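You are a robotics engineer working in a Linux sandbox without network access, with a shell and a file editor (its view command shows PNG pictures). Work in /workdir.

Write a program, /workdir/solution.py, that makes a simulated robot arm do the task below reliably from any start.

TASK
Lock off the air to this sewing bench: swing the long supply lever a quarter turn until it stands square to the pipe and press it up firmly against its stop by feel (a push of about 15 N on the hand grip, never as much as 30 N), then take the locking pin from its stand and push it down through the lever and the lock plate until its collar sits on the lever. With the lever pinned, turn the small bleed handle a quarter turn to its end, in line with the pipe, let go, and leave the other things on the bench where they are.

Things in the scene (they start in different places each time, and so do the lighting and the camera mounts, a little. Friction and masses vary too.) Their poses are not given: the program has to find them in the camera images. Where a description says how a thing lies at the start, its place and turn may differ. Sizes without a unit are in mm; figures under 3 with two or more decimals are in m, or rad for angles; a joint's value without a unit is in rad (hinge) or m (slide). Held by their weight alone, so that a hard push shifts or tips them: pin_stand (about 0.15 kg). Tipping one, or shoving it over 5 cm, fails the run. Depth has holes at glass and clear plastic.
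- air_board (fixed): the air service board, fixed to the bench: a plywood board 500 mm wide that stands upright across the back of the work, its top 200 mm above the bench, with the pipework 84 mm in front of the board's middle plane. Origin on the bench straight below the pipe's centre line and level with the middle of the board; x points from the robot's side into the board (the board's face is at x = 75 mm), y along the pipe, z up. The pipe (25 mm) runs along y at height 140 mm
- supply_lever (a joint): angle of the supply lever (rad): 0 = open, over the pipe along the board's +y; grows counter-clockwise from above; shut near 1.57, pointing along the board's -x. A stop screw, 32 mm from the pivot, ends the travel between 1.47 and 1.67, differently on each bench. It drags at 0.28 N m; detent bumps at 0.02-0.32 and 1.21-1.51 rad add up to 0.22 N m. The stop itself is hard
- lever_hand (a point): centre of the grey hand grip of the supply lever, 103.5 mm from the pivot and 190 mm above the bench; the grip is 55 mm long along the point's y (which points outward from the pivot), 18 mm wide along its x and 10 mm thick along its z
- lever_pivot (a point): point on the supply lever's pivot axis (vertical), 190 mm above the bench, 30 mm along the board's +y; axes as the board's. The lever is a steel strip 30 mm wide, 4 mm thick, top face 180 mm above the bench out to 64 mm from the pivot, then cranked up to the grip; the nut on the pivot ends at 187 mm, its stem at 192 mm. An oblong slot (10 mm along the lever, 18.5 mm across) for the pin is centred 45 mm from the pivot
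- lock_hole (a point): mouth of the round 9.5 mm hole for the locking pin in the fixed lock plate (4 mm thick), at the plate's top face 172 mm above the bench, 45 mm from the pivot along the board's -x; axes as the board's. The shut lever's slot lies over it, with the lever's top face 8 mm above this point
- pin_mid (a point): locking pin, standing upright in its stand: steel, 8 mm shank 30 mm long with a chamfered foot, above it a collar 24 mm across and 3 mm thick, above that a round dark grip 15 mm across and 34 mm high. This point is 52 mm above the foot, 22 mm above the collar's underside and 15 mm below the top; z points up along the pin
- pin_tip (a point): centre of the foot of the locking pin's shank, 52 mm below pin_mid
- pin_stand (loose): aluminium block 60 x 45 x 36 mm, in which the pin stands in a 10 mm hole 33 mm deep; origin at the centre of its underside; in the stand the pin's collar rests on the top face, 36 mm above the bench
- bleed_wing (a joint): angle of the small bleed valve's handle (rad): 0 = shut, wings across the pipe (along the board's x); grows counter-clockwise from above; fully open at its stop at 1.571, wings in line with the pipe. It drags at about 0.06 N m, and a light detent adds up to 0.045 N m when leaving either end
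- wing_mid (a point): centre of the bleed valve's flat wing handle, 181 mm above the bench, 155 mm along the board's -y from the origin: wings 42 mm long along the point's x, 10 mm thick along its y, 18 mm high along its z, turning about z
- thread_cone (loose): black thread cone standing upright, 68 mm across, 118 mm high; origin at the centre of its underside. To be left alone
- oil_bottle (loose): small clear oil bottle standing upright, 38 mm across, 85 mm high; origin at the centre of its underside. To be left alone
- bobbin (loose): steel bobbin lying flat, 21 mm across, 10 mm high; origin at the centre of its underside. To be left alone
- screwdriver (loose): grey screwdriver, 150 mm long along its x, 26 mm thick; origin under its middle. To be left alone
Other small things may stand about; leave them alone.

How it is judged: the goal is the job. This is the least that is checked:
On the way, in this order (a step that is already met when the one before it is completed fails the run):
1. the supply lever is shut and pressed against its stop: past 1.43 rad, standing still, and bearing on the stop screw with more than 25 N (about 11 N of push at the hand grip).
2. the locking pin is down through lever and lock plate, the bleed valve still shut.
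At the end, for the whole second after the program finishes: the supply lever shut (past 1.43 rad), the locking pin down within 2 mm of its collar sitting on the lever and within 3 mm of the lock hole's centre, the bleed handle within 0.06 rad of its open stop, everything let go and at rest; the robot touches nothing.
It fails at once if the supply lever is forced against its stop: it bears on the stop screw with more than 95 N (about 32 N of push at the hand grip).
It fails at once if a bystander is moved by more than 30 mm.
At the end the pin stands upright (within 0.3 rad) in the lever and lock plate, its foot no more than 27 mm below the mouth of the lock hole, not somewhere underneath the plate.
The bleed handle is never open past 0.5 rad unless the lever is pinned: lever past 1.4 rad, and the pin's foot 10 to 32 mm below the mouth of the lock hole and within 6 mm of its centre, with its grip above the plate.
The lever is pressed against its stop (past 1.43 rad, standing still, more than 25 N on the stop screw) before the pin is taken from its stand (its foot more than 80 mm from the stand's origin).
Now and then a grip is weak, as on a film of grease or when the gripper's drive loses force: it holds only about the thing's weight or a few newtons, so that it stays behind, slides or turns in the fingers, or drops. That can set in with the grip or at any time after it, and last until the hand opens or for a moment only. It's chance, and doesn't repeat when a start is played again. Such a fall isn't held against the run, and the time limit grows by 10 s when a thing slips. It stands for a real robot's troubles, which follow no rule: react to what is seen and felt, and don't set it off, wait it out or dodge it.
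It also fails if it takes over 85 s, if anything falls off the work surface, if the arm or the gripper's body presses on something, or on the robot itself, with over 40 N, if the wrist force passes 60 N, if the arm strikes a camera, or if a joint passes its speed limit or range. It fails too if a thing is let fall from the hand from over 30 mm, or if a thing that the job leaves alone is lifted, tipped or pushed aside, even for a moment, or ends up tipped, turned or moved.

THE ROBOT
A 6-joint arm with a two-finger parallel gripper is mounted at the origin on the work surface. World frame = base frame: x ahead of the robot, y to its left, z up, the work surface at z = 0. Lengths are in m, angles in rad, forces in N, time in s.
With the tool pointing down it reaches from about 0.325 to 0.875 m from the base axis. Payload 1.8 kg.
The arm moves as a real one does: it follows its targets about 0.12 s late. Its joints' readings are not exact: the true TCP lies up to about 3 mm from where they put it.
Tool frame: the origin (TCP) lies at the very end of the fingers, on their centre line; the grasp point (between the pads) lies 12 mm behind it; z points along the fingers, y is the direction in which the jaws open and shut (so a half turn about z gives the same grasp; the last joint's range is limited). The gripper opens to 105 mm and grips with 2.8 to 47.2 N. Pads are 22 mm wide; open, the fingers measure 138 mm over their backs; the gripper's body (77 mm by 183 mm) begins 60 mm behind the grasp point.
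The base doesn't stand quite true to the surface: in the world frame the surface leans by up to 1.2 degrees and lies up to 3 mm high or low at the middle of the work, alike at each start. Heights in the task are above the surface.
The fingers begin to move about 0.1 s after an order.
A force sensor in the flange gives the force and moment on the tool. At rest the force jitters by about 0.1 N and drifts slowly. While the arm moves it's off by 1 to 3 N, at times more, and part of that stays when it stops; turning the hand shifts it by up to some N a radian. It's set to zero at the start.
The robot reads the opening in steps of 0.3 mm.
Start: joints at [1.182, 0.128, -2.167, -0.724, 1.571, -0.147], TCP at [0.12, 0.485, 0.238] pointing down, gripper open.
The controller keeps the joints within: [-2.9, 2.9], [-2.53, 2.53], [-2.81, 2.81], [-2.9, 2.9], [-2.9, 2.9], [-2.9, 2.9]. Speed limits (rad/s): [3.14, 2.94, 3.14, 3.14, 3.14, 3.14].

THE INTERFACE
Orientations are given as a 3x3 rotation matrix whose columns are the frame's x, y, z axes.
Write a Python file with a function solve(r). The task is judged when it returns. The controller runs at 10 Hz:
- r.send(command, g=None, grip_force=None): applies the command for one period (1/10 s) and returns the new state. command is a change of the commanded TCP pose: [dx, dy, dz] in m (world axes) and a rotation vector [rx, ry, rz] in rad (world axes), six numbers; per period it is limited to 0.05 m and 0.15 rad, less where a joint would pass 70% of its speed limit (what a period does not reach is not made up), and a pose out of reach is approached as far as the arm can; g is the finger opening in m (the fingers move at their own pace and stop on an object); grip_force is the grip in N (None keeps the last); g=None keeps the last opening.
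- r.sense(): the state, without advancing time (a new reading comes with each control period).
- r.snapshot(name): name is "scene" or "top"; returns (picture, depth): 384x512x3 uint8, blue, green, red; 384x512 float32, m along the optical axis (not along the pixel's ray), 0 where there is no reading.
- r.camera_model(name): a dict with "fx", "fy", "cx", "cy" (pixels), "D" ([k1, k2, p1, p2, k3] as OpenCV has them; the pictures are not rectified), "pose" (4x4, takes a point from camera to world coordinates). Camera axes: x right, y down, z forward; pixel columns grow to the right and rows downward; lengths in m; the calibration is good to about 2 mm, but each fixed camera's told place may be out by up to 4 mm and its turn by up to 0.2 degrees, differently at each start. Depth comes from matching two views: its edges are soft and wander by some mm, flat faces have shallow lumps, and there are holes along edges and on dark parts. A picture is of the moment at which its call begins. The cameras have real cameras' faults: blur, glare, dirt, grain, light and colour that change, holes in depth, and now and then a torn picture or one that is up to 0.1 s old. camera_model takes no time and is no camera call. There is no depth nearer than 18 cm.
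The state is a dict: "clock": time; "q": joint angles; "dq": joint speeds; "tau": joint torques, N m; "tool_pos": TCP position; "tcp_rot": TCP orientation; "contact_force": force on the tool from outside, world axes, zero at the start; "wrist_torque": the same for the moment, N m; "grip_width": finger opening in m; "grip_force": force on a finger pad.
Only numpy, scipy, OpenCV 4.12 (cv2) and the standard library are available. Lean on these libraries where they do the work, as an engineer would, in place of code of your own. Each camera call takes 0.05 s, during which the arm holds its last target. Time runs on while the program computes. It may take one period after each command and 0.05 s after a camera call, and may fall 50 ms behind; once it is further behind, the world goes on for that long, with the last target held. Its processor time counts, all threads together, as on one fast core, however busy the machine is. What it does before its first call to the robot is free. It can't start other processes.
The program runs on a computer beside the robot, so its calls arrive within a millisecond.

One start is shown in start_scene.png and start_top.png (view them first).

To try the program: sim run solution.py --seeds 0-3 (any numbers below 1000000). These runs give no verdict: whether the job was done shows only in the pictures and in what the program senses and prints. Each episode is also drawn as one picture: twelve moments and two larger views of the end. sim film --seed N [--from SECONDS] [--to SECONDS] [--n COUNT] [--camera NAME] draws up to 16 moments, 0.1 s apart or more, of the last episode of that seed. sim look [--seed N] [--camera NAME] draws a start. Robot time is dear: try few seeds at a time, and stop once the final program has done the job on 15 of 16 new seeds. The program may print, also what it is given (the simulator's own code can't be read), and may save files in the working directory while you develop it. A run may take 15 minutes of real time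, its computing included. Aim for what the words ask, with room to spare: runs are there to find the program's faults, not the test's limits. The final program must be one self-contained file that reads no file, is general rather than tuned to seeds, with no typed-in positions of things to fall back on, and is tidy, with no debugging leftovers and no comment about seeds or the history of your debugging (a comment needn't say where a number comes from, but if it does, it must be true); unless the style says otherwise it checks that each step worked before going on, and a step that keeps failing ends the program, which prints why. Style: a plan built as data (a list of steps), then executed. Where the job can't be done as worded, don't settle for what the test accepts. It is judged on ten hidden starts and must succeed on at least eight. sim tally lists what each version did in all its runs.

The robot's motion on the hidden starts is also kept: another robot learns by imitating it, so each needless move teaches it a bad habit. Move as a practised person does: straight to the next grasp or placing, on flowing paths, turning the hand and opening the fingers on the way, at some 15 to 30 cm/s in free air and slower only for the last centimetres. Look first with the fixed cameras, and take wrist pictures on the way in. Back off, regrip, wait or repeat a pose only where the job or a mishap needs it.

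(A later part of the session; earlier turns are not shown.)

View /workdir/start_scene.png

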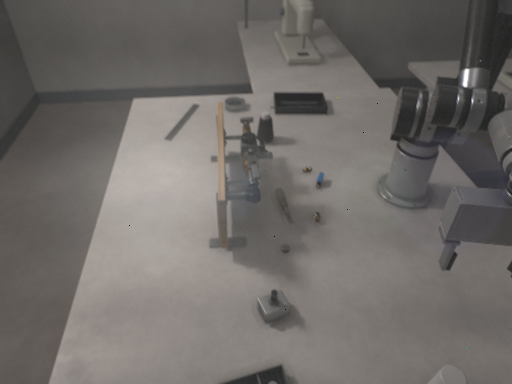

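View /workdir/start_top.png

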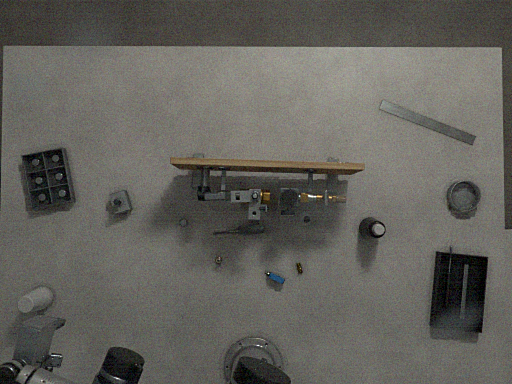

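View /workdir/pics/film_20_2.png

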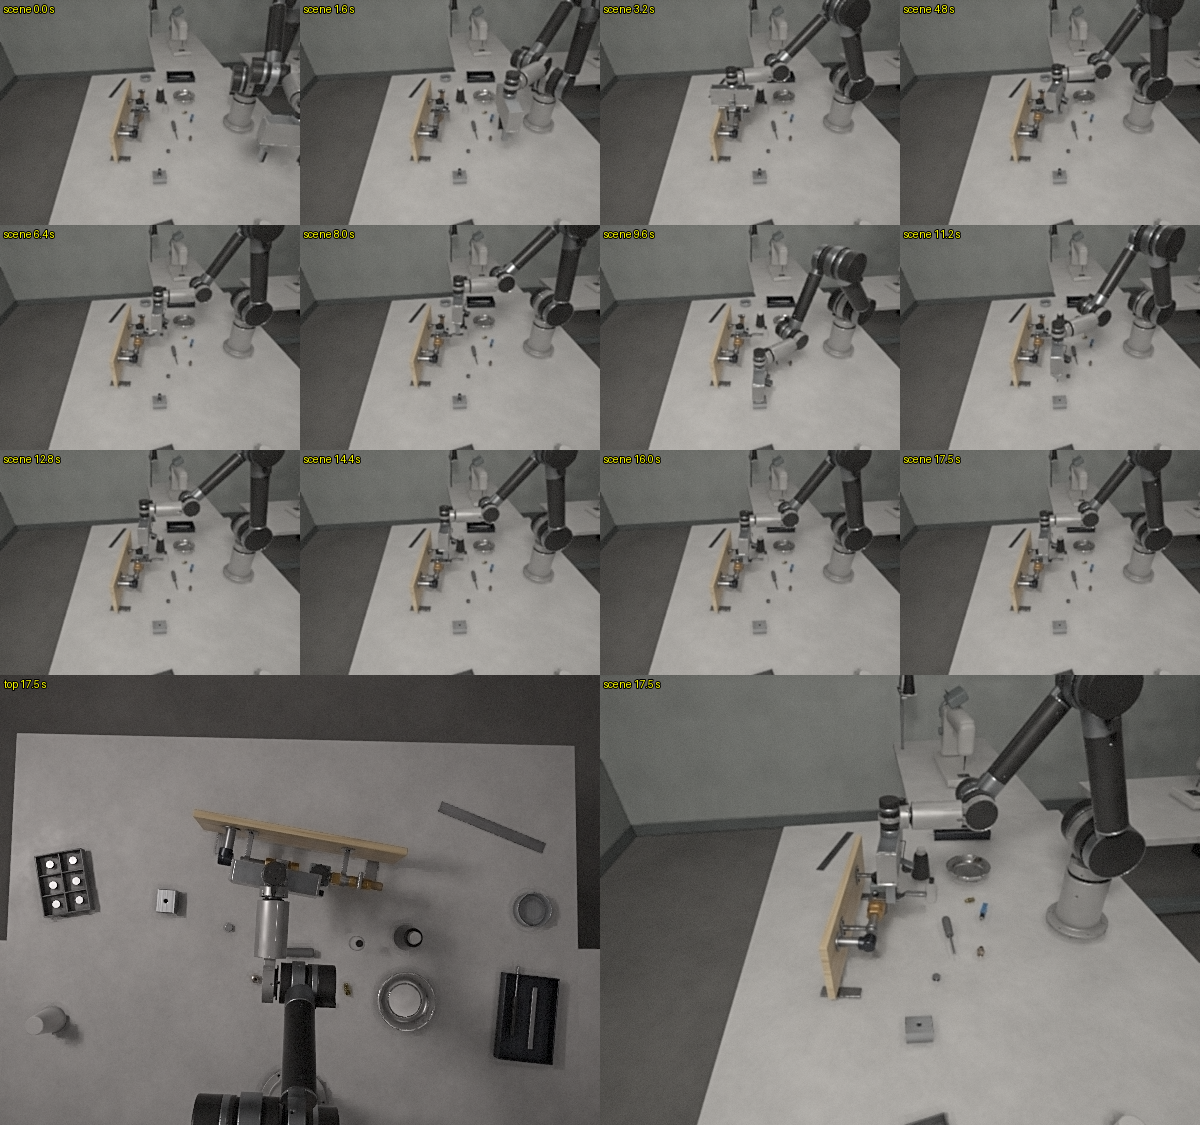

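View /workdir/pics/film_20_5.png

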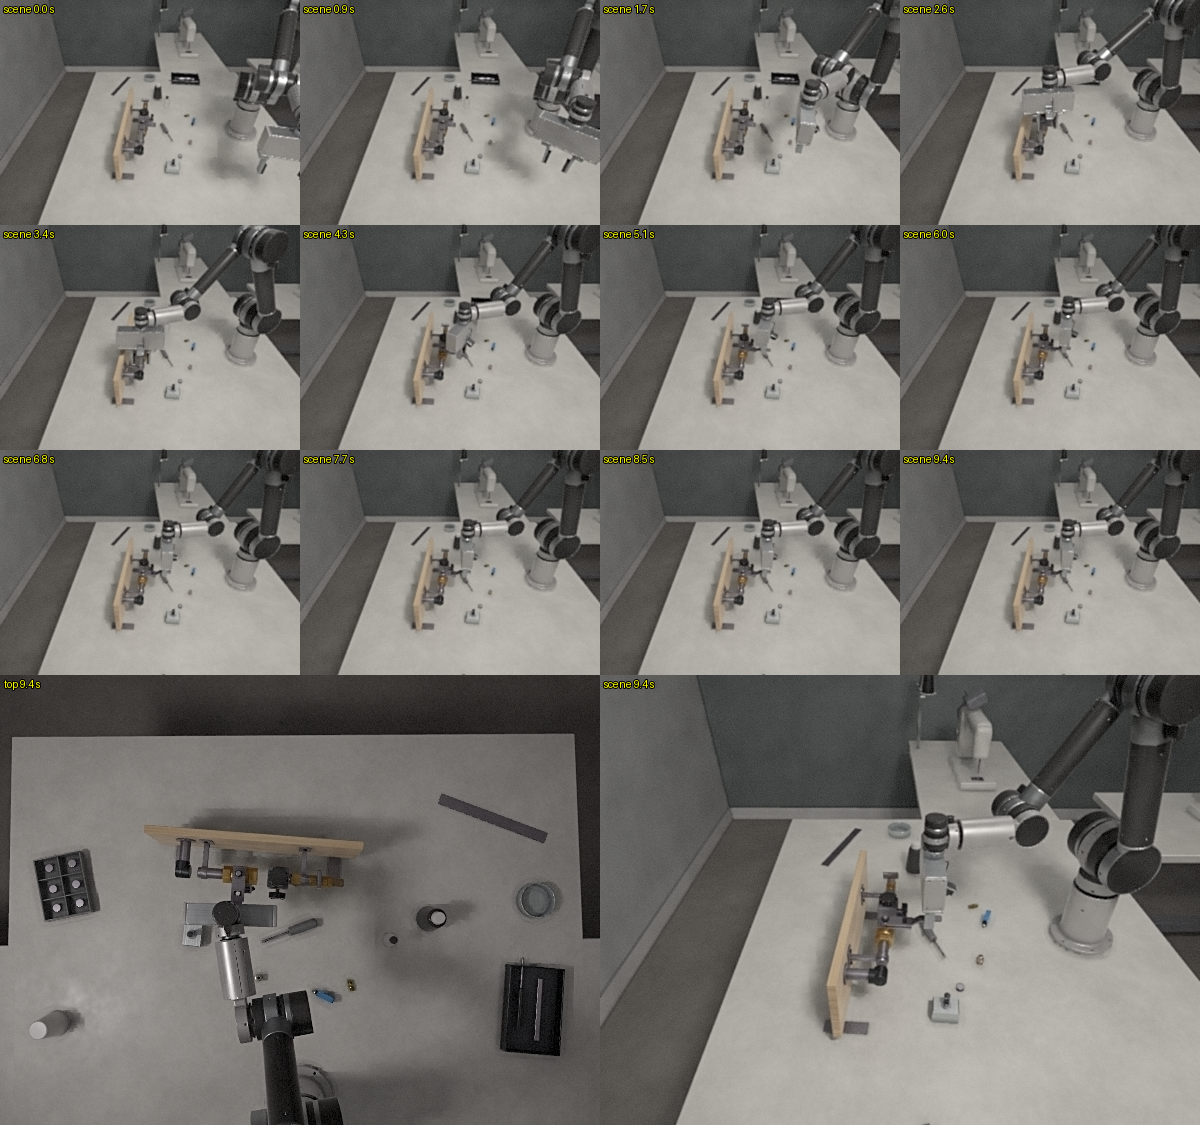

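```bash
cd /workdir; cat > kin.py <<'E'
import pickle,glob,numpy as np
from scipy.spatial.transform import Rotation as Ro
from scipy import optimize
np.set_printoptions(precision=4,suppress=True,linewidth=200)
L=[pickle.load(open(f,'rb')) for f in sorted(glob.glob('logs/*.pkl'))]
S=[s for d in L for s in d['log']][::3]
Q=np.array([s['q'] for s in S]);P=np.array([s['tool_pos'] for s in S]);R=np.array([s['tcp_rot'] for s in S])
print(Q.min(0),Q.max(0))
print(np.c_[Q[:,1]+Q[:,2]+Q[:,3],Q[:,1]-Q[:,2]+Q[:,3],Q[:,1]+Q[:,2]-Q[:,3],Q[:,1]-Q[:,2]-Q[:,3]].std(0),(Q[:,1]-Q[:,2]+Q[:,3]).mean())
c,s=np.cos(Q[:,0]),np.sin(Q[:,0]);r=c*P[:,0]+s*P[:,1];t=-s*P[:,0]+c*P[:,1]
zr=c*R[:,0,2]+s*R[:,1,2];zt=-s*R[:,0,2]+c*R[:,1,2];zz=R[:,2,2]
print('t',np.linalg.lstsq(np.c_[np.ones(len(t)),zt],t,rcond=None)[:2])
a=Q[:,1];b=Q[:,1]-Q[:,2];g=b+Q[:,3]
print(np.polyfit(g,zr,1),np.polyfit(Q[:,4],zt,1))
for y in (r,P[:,2]):
    A=np.c_[np.ones(len(t)),np.cos(a),np.sin(a),np.cos(b),np.sin(b),np.cos(g)];x=np.linalg.lstsq(A,y,rcond=None)[0];print(x,(A@x-y).std())
E
python3 kin.py
```

```text
[-0.8161  0.0074 -2.4263 -1.5643  1.5492 -2.1477] [ 1.1823  0.7912 -1.7074 -0.6147  1.5782  1.9529]
[0.3223 0.0067 0.3228 0.3327] 1.5522800380522621
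t (array([0.0731, 0.2162]), array([0.]))
[-0.9998  1.5705] [ 0.9999 -1.5707]
[ 0.2037  0.      0.3937 -0.      0.3212  0.2127] 6.212313445473892e-06
[ 0.0612  0.3934 -0.0001  0.3213 -0.      0.207 ] 1.35012741690798e-05
```

```bash
cd /workdir; cat > kin2.py <<'E'
import pickle,glob,numpy as np,sys
from scipy.spatial.transform import Rotation as Ro
from scipy import optimize
np.set_printoptions(precision=2,suppress=True,linewidth=220,floatmode='fixed')
def tz(a):c,s=np.cos(a),np.sin(a);return np.array([[c,-s,0],[s,c,0],[0,0,1.]])
def ty(a):c,s=np.cos(a),np.sin(a);return np.array([[c,0,s],[0,1,0],[-s,0,c]])
par=np.array([.2774,.3935,.3213,.2037,.0731,.2162])
def fk(q,par=par):
    d1,l2,l3,d5,t,d6=par
    R=tz(q[0]);p=np.array([0,0,d1])+R@[0,t,0]
    R=R@ty(q[1]);p=p+R[:,2]*l2;R=R@ty(-q[2]);p=p+R[:,2]*l3;R=R@ty(q[3]);p=p+R[:,2]*d5
    R=R@tz(q[4]-np.pi/2)@ty(np.pi/2);p=p+R[:,2]*d6
    return p,R@tz(q[5]+.147+K)
K=np.pi-.147
def ik(p,R,q):
    for i in range(3):
        p0,R0=fk(q);e=np.r_[p-p0,Ro.from_matrix(R@R0.T).as_rotvec()]
        q=q+np.linalg.solve(jac(q),e)
    return q
def jac(q):
    p0,R0=fk(q);J=np.zeros((6,6))
    for j in range(6):
        p1,R1=fk(q+np.eye(6)[j]*1e-6);J[:,j]=np.r_[p1-p0,Ro.from_matrix(R1@R0.T).as_rotvec()]/1e-6
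    return J
if __name__=='__main__':
    d=pickle.load(open(f'logs/{sys.argv[1]}.pkl','rb'));Rb,o=d['info']['board']
    for s in d['log'][::60]:
        p,R=fk(s['q']);print((p-s['tool_pos'])*1e3,Ro.from_matrix(R.T@s['tcp_rot']).as_rotvec()*1e3)
    prev=None
    for s in d['log']:
        t=s['target'];qc=ik(Rb@t[:3]+o,Rb@tz(t[3])@np.diag([1.,-1,-1]),s['q'])
        if prev is not None and any(k in s['step'] for k in sys.argv[2:]):
            f=lambda a,w=6,p=1:' '.join('%*.*f'%(w,p,x) for x in a)
            print('%5.2f'%s['clock'],'dcmd',f((qc-prev)[:5]*1e3),'| dq',f((s['q']-pq)[:5]*1e3),'| err',f((qc-s['q'])[:5]*1e3),'| tau',f(s['tau'][:4]),'F',f(s['contact_force']@Rb,5))
        prev=qc;pq=s['q']
    print(jac(s['q'])[:3])
E
python3 kin2.py 0d1b grip_pin carry insert
```

```text
[0.01 0.02 0.14] [-0.00 -0.00 -0.00]
[-0.02 -0.00  0.12] [-0.00 -0.00 -0.00]
[ 0.01 -0.00  0.12] [-0.00 -0.00 -0.00]
[-0.01 -0.00  0.14] [-0.00  0.00 -0.00]
[-0.04  0.01  0.15] [-0.00  0.00 -0.00]
10.75 dcmd    0.0   -0.0   -0.0   -0.0    0.0 | dq   -0.0   15.9   -2.1  -14.8    1.3 | err    2.1    5.4    1.8   -0.3   -0.7 | tau   -2.0   -8.1   -4.3   -6.1 F   0.5  -2.5  -1.2
10.85 dcmd   -0.0   -0.0   -0.0    0.0    0.0 | dq    0.0   -0.0   -0.2   -0.8    0.2 | err    2.1    5.4    2.0    0.5   -1.0 | tau    0.1   -5.1   -4.3   -6.1 F   0.5  -2.5  -0.9
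10.95 dcmd    0.0    0.0    0.0   -0.0    0.0 | dq    0.0    0.2   -0.2   -0.6    0.6 | err    2.1    5.2    2.2    1.0   -1.6 | tau    2.2   -4.5   -4.2   -5.9 F   0.2  -1.7   0.6
11.05 dcmd   -0.1  -16.2   -1.1   15.1    0.0 | dq   -0.0    0.5    0.0   -0.8   -0.0 | err    2.1  -11.4    1.1   17.0   -1.5 | tau    4.2  -30.6   -5.1   -2.9 F  -0.4  -1.6   4.4
11.15 dcmd   -0.1  -21.8   -1.1   20.7    0.0 | dq    0.0   -3.6   -0.3    7.1   -0.0 | err    2.0  -29.6    0.3   30.5   -1.5 | tau    6.2  -62.7   -5.1   -0.3 F   0.7  -3.3  -1.8
11.25 dcmd   -0.1  -27.5   -0.9   26.6    0.0 | dq   -0.0  -20.1   -2.3   23.3    0.0 | err    1.9  -36.9    1.6   33.8   -1.5 | tau    8.1  -57.2   -3.6   -0.5 F  -0.6  -1.7  -2.4
11.35 dcmd   -0.1  -33.1   -0.3   32.8    0.0 | dq   -0.0  -31.8   -0.7   27.4    0.0 | err    1.8  -38.2    2.0   39.2   -1.5 | tau    9.8  -48.8   -3.5   -0.3 F  -0.1  -1.5  -1.6
11.45 dcmd   -0.1  -42.9    1.0   43.9    0.0 | dq   -0.0  -36.2   -0.1   33.3   -0.0 | err    1.7  -44.9    3.1   49.8   -1.5 | tau    9.8  -49.8   -2.6   -0.1 F  -0.7  -1.6  -1.8
11.55 dcmd    2.0  -61.5    3.6   65.1   -0.0 | dq    0.0  -41.9   -0.1   44.4    0.0 | err    3.6  -64.5    6.8   70.5   -1.6 | tau   12.1  -62.9    1.1    0.1 F   0.2  -2.6  -1.5
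11.65 dcmd   10.6  -62.3    5.3   67.5   -0.2 | dq    1.6  -55.3   -0.0   59.6    0.0 | err   12.6  -71.6   12.1   78.4   -1.8 | tau   15.5  -55.4    8.3    0.0 F   0.8  -3.3  -2.1
11.75 dcmd   19.3  -50.8    5.1   55.8   -0.4 | dq    9.0  -62.1   -0.0   63.6   -0.0 | err   22.9  -60.2   17.3   70.6   -2.2 | tau   16.5  -36.4   16.5   -0.1 F   0.6  -2.8  -2.2
11.85 dcmd   27.1  -39.5    4.4   43.8   -0.6 | dq   17.5  -55.2    3.8   56.5   -0.0 | err   32.5  -44.6   17.9   58.0   -2.8 | tau   17.0  -27.8   15.4   -0.2 F   0.5  -2.3  -2.2
11.95 dcmd   39.1  -35.5    5.2   40.5   -0.8 | dq   26.0  -43.2    5.0   47.0   -0.0 | err   45.5  -36.9   18.0   51.4   -3.6 | tau   19.5  -32.1   16.1   -0.3 F   1.2  -2.1  -1.8
12.05 dcmd   51.5  -41.2   10.9   51.9   -1.1 | dq   36.8  -36.4    5.7   44.3   -0.0 | err   60.2  -41.7   23.2   59.0   -4.7 | tau   21.4  -43.0   17.8   -0.1 F  -0.5  -3.7  -2.0
12.15 dcmd   53.8  -38.6   16.7   55.2   -1.2 | dq   47.8  -38.0   10.1   50.0    0.0 | err   66.1  -42.3   29.9   64.1   -5.9 | tau   19.2  -41.0   18.9   -0.1 F  -0.3  -3.2  -1.2
12.25 dcmd   53.9  -33.8   22.0   55.7   -1.2 | dq   53.0  -38.9   15.8   53.8   -0.7 | err   67.0  -37.2   36.1   66.1   -6.3 | tau   17.6  -34.2   19.7   -0.1 F  -0.2  -2.7   0.0
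12.35 dcmd   53.7  -28.6   27.0   55.6   -1.2 | dq   54.0  -35.3   21.1   55.2   -1.3 | err   66.7  -30.5   42.0   66.5   -6.1 | tau   17.2  -30.9   20.6   -0.1 F  -0.1  -2.1  -1.3
12.45 dcmd   53.3  -23.1   31.7   54.8   -1.2 | dq   53.9  -29.7   26.1   55.4   -1.3 | err   66.1  -23.9   47.6   65.9   -6.0 | tau   17.1  -29.7   21.5   -0.1 F   0.8  -2.6  -2.1
12.55 dcmd   52.5  -17.5   36.1   53.7   -1.1 | dq   53.4  -24.0   30.9   54.8   -1.3 | err   65.3  -17.4   52.8   64.9   -5.9 | tau   17.0  -28.8   22.3   -0.1 F  -0.3  -2.8  -1.1
12.65 dcmd   51.5  -12.0   40.3   52.5   -1.1 | dq   52.7  -18.4   35.3   53.8   -1.2 | err   64.1  -10.9   57.8   63.6   -5.7 | tau   16.9  -28.0   23.1   -0.2 F  -0.1  -3.4  -0.9
12.75 dcmd   50.3   -6.7   44.3   51.2   -1.1 | dq   51.7  -12.9   39.5   52.6   -1.2 | err   62.7   -4.8   62.5   62.2   -5.6 | tau   16.7  -27.4   23.8   -0.2 F   0.4  -3.2  -1.6
12.85 dcmd   49.9    1.1   46.5   45.7   -1.0 | dq   50.7   -7.3   43.4   50.6   -1.2 | err   61.9    3.7   65.7   57.2   -5.5 | tau   16.8  -24.8   24.2   -0.3 F  -0.3  -3.0  -2.3
12.95 dcmd   46.1   12.5   40.3   28.2   -1.0 | dq   49.6   -1.1   44.9   44.3   -1.1 | err   58.4   17.3   61.1   41.1   -5.3 | tau   15.7   -7.0   23.7   -0.6 F   1.8  -1.9  -1.6
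13.05 dcmd   46.7   22.9   38.5   15.9   -0.9 | dq   47.3    3.1   41.9   30.5   -1.1 | err   57.7   37.1   57.7   26.4   -5.1 | tau   16.4   19.2   23.3   -0.5 F   0.1  -2.5  -0.8
13.15 dcmd   43.0   28.3   35.4    7.4   -0.9 | dq   46.2   17.6   39.0   18.6   -1.0 | err   54.5   47.8   54.0   15.2   -5.0 | tau   15.4   13.5   23.3   -0.6 F   1.1  -2.8  -1.5
13.25 dcmd   36.3   26.4   33.5    7.5   -0.7 | dq   43.3   27.5   35.8   10.8   -0.9 | err   47.6   46.7   51.7   11.9   -4.8 | tau   13.7    1.6   23.9   -0.6 F  -1.1  -2.9  -1.6
13.35 dcmd   28.8   25.0   26.5    1.8   -0.6 | dq   37.5   28.2   33.0    7.3   -0.8 | err   38.8   43.5   45.2    6.4   -4.6 | tau   12.3   -2.8   23.2   -0.7 F   0.1  -3.2  -0.2
13.45 dcmd   19.2   24.4   12.1  -12.1   -0.4 | dq   30.2   26.1   27.4    1.9   -1.3 | err   27.8   41.8   29.9   -7.6   -3.7 | tau   11.0    2.7   22.2   -1.8 F  -0.0  -2.4  -0.4
13.55 dcmd   12.5   25.3    0.2  -24.9   -0.2 | dq   22.4   27.7   18.8   -1.6   -1.6 | err   17.9   39.4   11.3  -30.9   -2.3 | tau   10.3    1.9   20.6   -7.1 F  -0.8  -2.3  -2.3
13.65 dcmd    5.6   21.3   -7.8  -29.1   -0.1 | dq   14.7   29.1    5.4  -23.7   -1.0 | err    8.8   31.7   -1.9  -36.3   -1.4 | tau    9.6   -5.9   20.4   -6.4 F   1.2  -1.8  -0.9
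13.75 dcmd    1.7   14.5   -8.5  -23.0   -0.0 | dq    7.7   25.2   -0.1  -28.1   -0.7 | err    2.8   20.9  -10.4  -31.3   -0.7 | tau   10.0  -13.1   10.5   -6.5 F  -1.5  -3.1  -0.2
13.85 dcmd    0.3    8.6   -6.0  -14.7   -0.0 | dq    2.8   17.2   -1.3  -24.8   -0.4 | err    0.3   12.3  -15.1  -21.1   -0.3 | tau   11.0  -13.7    2.5   -6.0 F   0.4  -3.2  -1.1
13.95 dcmd    0.0    3.6   -2.6   -6.3   -0.0 | dq    0.7    9.4   -8.2  -16.0   -0.2 | err   -0.3    6.5   -9.6  -11.4   -0.1 | tau   11.6  -12.4    5.0   -6.3 F  -0.1  -1.8  -1.0
14.05 dcmd   -0.1    1.9   -3.8   -5.7    0.0 | dq    0.2    4.1   -6.0   -9.3   -0.1 | err   -0.6    4.3   -7.3   -7.7    0.0 | tau   11.7   -9.6    4.5   -6.3 F  -0.5  -1.8  -0.7
14.15 dcmd   -0.2    2.2   -3.3   -5.5    0.0 | dq    0.0    1.7   -4.6   -6.8   -0.1 | err   -0.8    4.8   -6.0   -6.4    0.1 | tau   11.7   -6.3    4.3   -6.2 F  -0.5  -1.9  -0.9
14.25 dcmd   -0.2    2.6   -2.7   -5.3    0.0 | dq    0.0    1.9   -4.1   -5.8   -0.0 | err   -1.0    5.5   -4.7   -5.9    0.2 | tau   11.6   -5.4    4.3   -6.2 F   0.0  -1.8  -1.2
14.35 dcmd   -0.2    3.0   -2.1   -5.1    0.0 | dq   -0.0    2.8   -3.3   -5.4   -0.0 | err   -1.2    5.6   -3.5   -5.6    0.2 | tau   11.3   -5.9    4.3   -6.2 F   0.6  -2.5  -1.3
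14.45 dcmd   -0.2    3.2   -1.7   -5.0    0.0 | dq   -0.0    3.3   -2.5   -5.2   -0.0 | err   -1.4    5.5   -2.7   -5.4    0.2 | tau   10.9   -6.4    4.3   -6.2 F  -0.0  -2.4  -1.4
14.55 dcmd   -0.2    3.4   -1.5   -4.9    0.0 | dq    0.0    3.5   -2.0   -5.1   -0.0 | err   -1.6    5.4   -2.3   -5.2    0.2 | tau   10.3   -6.6    4.2   -6.2 F  -0.6  -2.1  -1.2
14.65 dcmd   -0.2    3.4   -1.5   -4.9    0.0 | dq    0.0    3.4   -1.7   -4.9    0.0 | err   -1.8    5.3   -2.1   -5.2    0.2 | tau    9.5   -6.6    4.2   -6.3 F  -1.0  -2.5  -1.2
14.75 dcmd   -0.2    3.3   -1.6   -4.9    0.0 | dq    0.0    3.3   -1.5   -5.3   -0.0 | err   -2.0    5.4   -2.2   -4.9    0.3 | tau    8.5   -6.1    3.5   -5.8 F  -2.2  -1.4   2.9
14.85 dcmd   -0.0    0.9   -0.6   -1.6    0.0 | dq   -0.0    2.3   -0.4   -5.9    0.0 | err   -2.1    4.0   -2.5   -0.5    0.2 | tau    8.0   -4.2    2.0   -5.1 F  -4.8  -2.4   8.8
14.95 dcmd    0.0   -0.2    0.1    0.3   -0.0 | dq    0.0    0.9   -0.3   -2.5   -0.0 | err   -2.1    2.9   -2.0    2.3    0.2 | tau    8.0   -2.9    1.9   -5.0 F  -5.4  -1.9  10.0
15.05 dcmd    0.0   -0.4    0.2    0.7   -0.0 | dq   -0.0    0.0   -0.1   -0.3   -0.0 | err   -2.0    2.4   -1.6    3.3    0.3 | tau    8.0   -3.5    2.0   -5.0 F  -5.6  -2.4   9.8
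15.15 dcmd   -0.0   -0.5    0.1    0.6    0.0 | dq   -0.0    0.0    0.0    0.0    0.0 | err   -2.0    1.9   -1.5    3.9    0.3 | tau    8.0   -5.0    2.2   -4.8 F  -5.4  -1.9   9.9
15.25 dcmd    0.0   -0.4    0.2    0.6   -0.0 | dq   -0.0    0.0   -0.0    0.0   -0.0 | err   -2.0    1.5   -1.3    4.5    0.3 | tau    8.0   -6.5    2.4   -4.5 F  -5.5  -1.8  10.0
15.35 dcmd    0.0   -0.5    0.2    0.6   -0.0 | dq    0.0   -0.0   -0.0   -0.0    0.0 | err   -2.0    1.0   -1.2    5.1    0.3 | tau    8.0   -7.9    2.7   -4.2 F  -5.6  -2.1   9.7
15.45 dcmd    0.0   -1.1    0.7    1.9   -0.0 | dq    0.0   -0.0    0.0   -0.0    0.0 | err   -2.0   -0.1   -0.5    7.0    0.3 | tau    8.0  -10.5    3.3   -3.7 F  -5.7  -2.0   9.8
15.55 dcmd   -0.1   -2.9   -2.0    0.9    0.0 | dq    0.0    0.0   -0.0    0.0   -0.0 | err   -2.1   -3.0   -2.5    7.9    0.3 | tau    8.0  -17.1    2.6   -3.0 F  -5.5  -2.0   9.7
15.65 dcmd   -0.1   -2.9   -2.0    0.8    0.0 | dq   -0.0   -0.0    0.0   -0.0    0.0 | err   -2.2   -5.9   -4.5    8.7    0.2 | tau    7.8  -26.2   -0.1   -2.5 F  -5.3  -2.0   9.8
15.75 dcmd   -0.1   -2.9   -2.0    0.9    0.0 | dq    0.0   -0.1   -0.9   -0.2   -0.0 | err   -2.3   -8.6   -5.6    9.8    0.3 | tau    7.6  -34.0   -0.7   -2.0 F  -3.9  -2.3  14.9
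15.85 dcmd   -0.1   -3.9   -1.3    2.5    0.0 | dq   -0.0   -1.7   -2.1    0.1   -0.0 | err   -2.3  -10.8   -4.9   12.2    0.3 | tau    7.5  -34.6    0.7   -1.3 F  -1.8  -2.6   8.9
15.95 dcmd    0.0   -1.0    0.7    1.6   -0.0 | dq    0.0   -2.4   -2.4    0.1   -0.0 | err   -2.3   -9.4   -1.9   13.8    0.3 | tau    7.5  -34.9    2.5   -0.4 F   0.6  -2.7   3.5
16.05 dcmd    0.1    1.6    2.4    0.8   -0.0 | dq   -0.0   -1.6   -0.6    2.7    0.0 | err   -2.2   -6.1    1.1   11.9    0.3 | tau    6.7  -37.9    3.6    0.1 F   0.8  -2.9   1.2
16.15 dcmd    0.1    2.1    2.1    0.1   -0.0 | dq    0.0   -1.3   -0.2    6.4    0.0 | err   -2.2   -2.7    3.4    5.5    0.3 | tau    5.9  -38.7    7.0   -0.8 F   0.1  -2.6  -1.4
16.25 dcmd    0.1    2.6    1.8   -0.8   -0.0 | dq   -0.0   -0.6    0.0    1.8   -0.0 | err   -2.1    0.4    5.2    2.9    0.3 | tau    5.1  -37.7   11.4   -0.7 F   0.0  -2.6  -0.7
16.35 dcmd    0.1    2.4    1.9   -0.5   -0.0 | dq   -0.0   -0.0   -0.0    0.7    0.0 | err   -2.0    2.9    7.1    1.7    0.3 | tau    4.3  -33.3   16.7   -0.7 F   0.3  -2.5  -1.0
16.45 dcmd    0.1    2.5    1.9   -0.6   -0.0 | dq   -0.0    0.0    0.0    0.1   -0.0 | err   -1.9    5.3    9.0    0.9    0.3 | tau    3.6  -25.8   23.2   -0.7 F   0.2  -2.7  -0.7
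16.55 dcmd    0.1    2.4    1.9   -0.5   -0.0 | dq    0.0   -0.0    3.4   -0.0    0.0 | err   -1.9    7.8    7.5    0.4    0.2 | tau    3.0  -15.4   21.6   -0.9 F  -0.0  -2.4  -1.8
16.65 dcmd    0.1    2.6    1.8   -0.9   -0.0 | dq    0.0    0.0    4.4   -0.0   -0.0 | err   -1.8   10.4    4.9   -0.4    0.3 | tau    2.4   -2.5   21.4   -1.1 F  -0.8  -2.2  -1.2
16.75 dcmd    0.1    2.5    1.9   -0.7   -0.0 | dq    0.0    2.6    3.2   -0.0    0.0 | err   -1.8   10.3    3.5   -1.1    0.2 | tau    1.9   -3.3   21.2   -1.5 F  -0.6  -2.8  -1.5
16.85 dcmd    0.1    2.6    1.8   -0.8   -0.0 | dq   -0.0    4.2    4.2   -0.2    0.0 | err   -1.7    8.7    1.1   -1.7    0.2 | tau    1.6   -3.5   17.5   -2.0 F  -3.7  -2.1   9.3
16.95 dcmd    0.0   -1.0    0.7    1.7   -0.0 | dq    0.0    2.5    3.6   -0.1   -0.0 | err   -1.7    5.2   -1.8    0.1    0.2 | tau    1.7   -3.8   15.7   -2.0 F  -2.4  -1.5  11.2
17.05 dcmd   -0.1   -2.9   -1.5    1.4    0.0 | dq   -0.0    0.3    0.5    0.0    0.0 | err   -1.7    2.0   -3.8    1.5    0.2 | tau    1.6   -8.6   16.2   -1.4 F  -2.6  -1.6  10.1
17.15 dcmd   -0.1   -2.7   -1.7    1.1    0.0 | dq    0.0    0.0    0.0    0.0   -0.0 | err   -1.8   -0.7   -5.5    2.6    0.2 | tau    1.4  -17.5   14.1   -0.8 F  -2.4  -1.9  10.1
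17.25 dcmd   -0.1   -2.7   -1.7    1.1    0.0 | dq   -0.0   -0.0   -0.0   -0.0    0.0 | err   -1.9   -3.4   -7.1    3.7    0.2 | tau    1.3  -26.2   11.7   -0.2 F  -2.6  -1.5  10.2
17.35 dcmd   -0.1   -2.8   -1.6    1.1    0.0 | dq    0.0    0.0   -0.0   -0.0   -0.0 | err   -1.9   -6.2   -8.8    4.8    0.2 | tau    1.2  -34.8    9.3    0.3 F  -2.3  -1.7  10.0
17.45 dcmd   -0.1   -2.7   -1.6    1.1    0.0 | dq   -0.0   -0.6   -0.2    0.7   -0.0 | err   -2.0   -8.3  -10.2    5.3    0.3 | tau    1.0  -37.6    6.9    0.2 F  -1.0  -2.0   3.4
17.55 dcmd   -0.1   -1.5   -2.5   -1.0    0.0 | dq    0.0   -1.8   -0.5    3.3   -0.0 | err   -2.1   -8.0  -12.2    0.9    0.3 | tau    0.4  -42.0    2.5   -0.8 F   0.1  -2.1  -1.3
17.65 dcmd   -0.1   -0.6   -3.1   -2.5    0.0 | dq   -0.0   -3.5   -4.8    0.2    0.0 | err   -2.1   -5.0  -10.5   -1.9    0.3 | tau   -0.5  -38.8    2.8   -1.1 F   1.1  -2.4   0.6
17.75 dcmd   -0.1   -1.0   -2.9   -1.9    0.0 | dq   -0.0   -3.7   -5.6    0.1    0.0 | err   -2.2   -2.3   -7.7   -3.8    0.3 | tau   -1.6  -36.9    3.4   -2.3 F   0.9  -2.3  -0.7
17.85 dcmd   -0.1   -0.7   -3.0   -2.3    0.0 | dq    0.0   -2.1   -5.3    0.0    0.0 | err   -2.3   -0.9   -5.5   -6.2    0.3 | tau   -2.7  -38.6    4.2   -3.9 F   0.4  -1.1  -0.9
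17.95 dcmd   -0.1   -0.7   -3.0   -2.4    0.0 | dq    0.0   -1.4   -3.6   -0.1    0.0 | err   -2.4   -0.2   -5.0   -8.4    0.3 | tau   -3.8  -38.5    3.2   -6.0 F   1.0  -1.9   1.4
18.05 dcmd   -0.1   -1.1   -2.8   -1.7    0.0 | dq    0.0   -1.3   -3.1   -3.9   -0.0 | err   -2.5    0.1   -4.6   -6.2    0.3 | tau   -5.1  -38.0    3.2   -5.7 F   0.8  -2.5   0.2
18.15 dcmd   -0.1   -0.9   -2.9   -2.0    0.0 | dq   -0.0   -1.1   -3.2   -3.9    0.0 | err   -2.6    0.4   -4.3   -4.4    0.3 | tau   -6.4  -38.0    2.9   -5.6 F   2.3  -2.9   0.7
18.25 dcmd   -0.1   -0.9   -2.8   -1.9    0.0 | dq    0.0   -1.1   -2.9   -3.4   -0.0 | err   -2.6    0.5   -4.2   -2.9    0.3 | tau   -7.7  -37.9    2.4   -5.3 F   3.4  -3.1   0.6
18.35 dcmd   -0.0    0.6   -0.4   -1.0    0.0 | dq    0.0   -0.9   -2.4   -2.8   -0.0 | err   -2.7    2.0   -2.2   -1.2    0.3 | tau   -9.1  -36.3    2.3   -5.0 F   4.3  -2.8   1.3
18.45 dcmd    0.1    2.0    2.1    0.0   -0.0 | dq   -0.0   -0.1   -0.8   -1.4    0.0 | err   -2.6    4.1    0.7    0.2    0.3 | tau  -10.2  -32.1    2.6   -4.9 F   4.4  -3.0   0.7
18.55 dcmd    0.1    2.1    2.0   -0.1   -0.0 | dq   -0.0    0.0   -0.0   -0.1    0.0 | err   -2.5    6.3    2.7    0.2    0.3 | tau  -11.4  -23.5    5.3   -5.0 F   4.4  -3.2   0.5
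18.65 dcmd    0.1    2.2    2.0   -0.2   -0.0 | dq    0.0   -0.0   -0.0   -0.1   -0.0 | err   -2.4    8.5    4.7    0.1    0.3 | tau  -12.4  -12.3    9.4   -5.0 F   4.5  -3.3   0.5
18.75 dcmd    0.1    2.2    2.0   -0.2   -0.0 | dq    0.0    0.1    0.0   -0.1   -0.0 | err   -2.4   10.5    6.7    0.1    0.3 | tau  -13.5   -0.8   14.6   -5.0 F   4.1  -3.3   1.0
18.85 dcmd    0.1    2.1    2.1   -0.0   -0.0 | dq   -0.0    2.4    0.9   -2.4    0.0 | err   -2.3   10.3    7.9    2.4    0.2 | tau  -14.2   -1.3   16.9   -3.8 F   2.1  -2.6   8.1
18.95 dcmd    0.1    0.7    3.0    2.3   -0.0 | dq    0.0    2.8    2.9   -0.1   -0.0 | err   -2.2    8.2    8.0    4.8    0.3 | tau  -14.0   -3.0   16.6   -3.5 F  -0.5  -2.3   9.9
19.05 dcmd    0.1    0.4    3.2    2.8   -0.0 | dq   -0.0    1.5    1.6    0.3   -0.0 | err   -2.1    7.0    9.6    7.4    0.3 | tau  -13.9   -3.7   19.0   -2.5 F   0.8  -2.4  -0.1
19.15 dcmd    0.1    2.3    1.9   -0.4   -0.0 | dq   -0.2    2.2    1.7    0.0    0.0 | err   -1.9    7.1    9.9    7.0    0.2 | tau  -12.3   -5.2   22.3   -0.7 F   0.1  -2.3  -1.3
19.25 dcmd    0.1    2.5    1.8   -0.7   -0.0 | dq   -1.2    3.4    5.1    1.4   -0.0 | err   -0.6    6.2    6.5    4.9    0.3 | tau  -10.7   -6.1   21.1   -0.8 F  -0.8  -2.7  -0.2
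19.35 dcmd    0.1    2.3    1.9   -0.4   -0.0 | dq   -0.2    3.5    3.3    2.5   -0.0 | err   -0.3    5.0    5.1    2.0    0.3 | tau  -10.8   -7.4   22.3   -1.2 F  -2.7  -2.6   0.1
19.45 dcmd   -1.1   -0.9   -8.3   -7.4    0.0 | dq    0.0    2.7    1.5    0.5   -0.0 | err   -1.4    1.4   -4.7   -5.9    0.3 | tau  -11.5  -10.0   19.6   -2.4 F  -3.4  -2.6  -0.1
19.55 dcmd   -0.0    2.8   -2.5   -5.3    0.0 | dq    0.0    0.6    0.0   -0.0   -0.0 | err   -1.4    3.6   -7.3  -11.2    0.3 | tau  -12.3   -6.0   11.9   -5.7 F  -2.8  -2.7  -0.2
19.65 dcmd   -0.0    3.0   -2.3   -5.2    0.0 | dq   -0.0    1.3   -0.1   -2.8    0.0 | err   -1.5    5.2   -9.4  -13.6    0.3 | tau  -12.6   -5.0    4.8   -7.5 F  -4.3  -2.4  -0.3
19.75 dcmd   -0.1    2.5   -2.9   -5.5    0.0 | dq   -0.0    2.8   -2.8   -7.6   -0.0 | err   -1.5    4.9   -9.5  -11.5    0.3 | tau  -12.8   -6.6    5.8   -7.3 F  -5.0  -2.4   1.0
19.85 dcmd   -0.1    2.5   -3.1   -5.5    0.0 | dq    0.0    3.0   -3.5   -6.2    0.0 | err   -1.6    4.5   -9.2  -10.9    0.3 | tau  -13.1   -7.2    4.9   -7.3 F  -3.7  -2.5   0.4
19.95 dcmd   -0.0    2.8   -2.5   -5.3    0.0 | dq    0.0    2.6   -4.5   -7.9    0.1 | err   -1.6    4.7   -7.2   -8.4    0.2 | tau  -13.6   -6.5    5.0   -7.0 F  -3.2  -1.1   0.3
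20.05 dcmd   -0.0    3.0   -2.3   -5.3    0.0 | dq   -0.0    2.8   -4.1   -6.8   -0.0 | err   -1.6    4.9   -5.4   -6.8    0.2 | tau  -14.1   -6.7    4.5   -6.7 F  -2.0  -1.4   0.0
20.15 dcmd   -0.1    5.6   -4.3   -9.9    0.0 | dq   -0.2    3.1   -3.5   -7.0    0.0 | err   -1.5    7.3   -6.3   -9.8    0.2 | tau  -12.3   -4.6    3.8   -6.6 F  -1.9  -2.1  -0.7
20.25 dcmd   -0.1    5.8   -4.0   -9.8    0.0 | dq   -1.0    4.8   -4.5   -9.0    0.1 | err   -0.6    8.4   -5.9  -10.5    0.1 | tau  -11.5   -5.0    3.8   -6.5 F  -1.4  -1.5  -0.6
20.35 dcmd    0.2    6.1   -3.5   -9.6   -0.0 | dq   -0.2    6.0   -4.4   -9.9   -0.1 | err   -0.3    8.5   -5.0  -10.3    0.2 | tau  -11.4   -6.2    3.7   -6.4 F  -1.7  -0.5  -1.0
20.45 dcmd    0.2    6.4   -3.1   -9.5   -0.0 | dq   -0.0    6.3   -3.9   -9.7   -0.0 | err   -0.0    8.5   -4.3  -10.1    0.2 | tau  -10.4   -6.6    3.5   -6.3 F  -0.5  -1.7  -1.4
20.55 dcmd    0.2    3.6   -1.4   -4.9   -0.0 | dq    0.0    6.1   -3.2   -8.7   -0.1 | err    0.2    6.0   -2.5   -6.3    0.2 | tau   -9.2   -9.1    3.7   -6.3 F   0.4  -2.2  -0.7
20.65 dcmd    0.2    3.7   -1.3   -4.9   -0.0 | dq   -0.0    4.5   -2.0   -6.0   -0.0 | err    0.4    5.2   -1.7   -5.1    0.3 | tau   -7.8   -8.6    3.5   -6.2 F   0.2  -2.1  -0.9
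20.75 dcmd    0.2    3.7   -1.2   -4.9   -0.0 | dq    0.1    2.8   -0.8   -6.5    0.2 | err    0.6    6.1   -2.2   -3.5    0.0 | tau   -6.4   -4.0    2.0   -5.4 F  -5.9  -0.3   9.0
[[ 0.11 -0.04  0.38 -0.20  0.06  0.00]
 [ 0.62  0.01 -0.12  0.06  0.21  0.00]
 [ 0.00 -0.63  0.47 -0.21 -0.00  0.00]]
```

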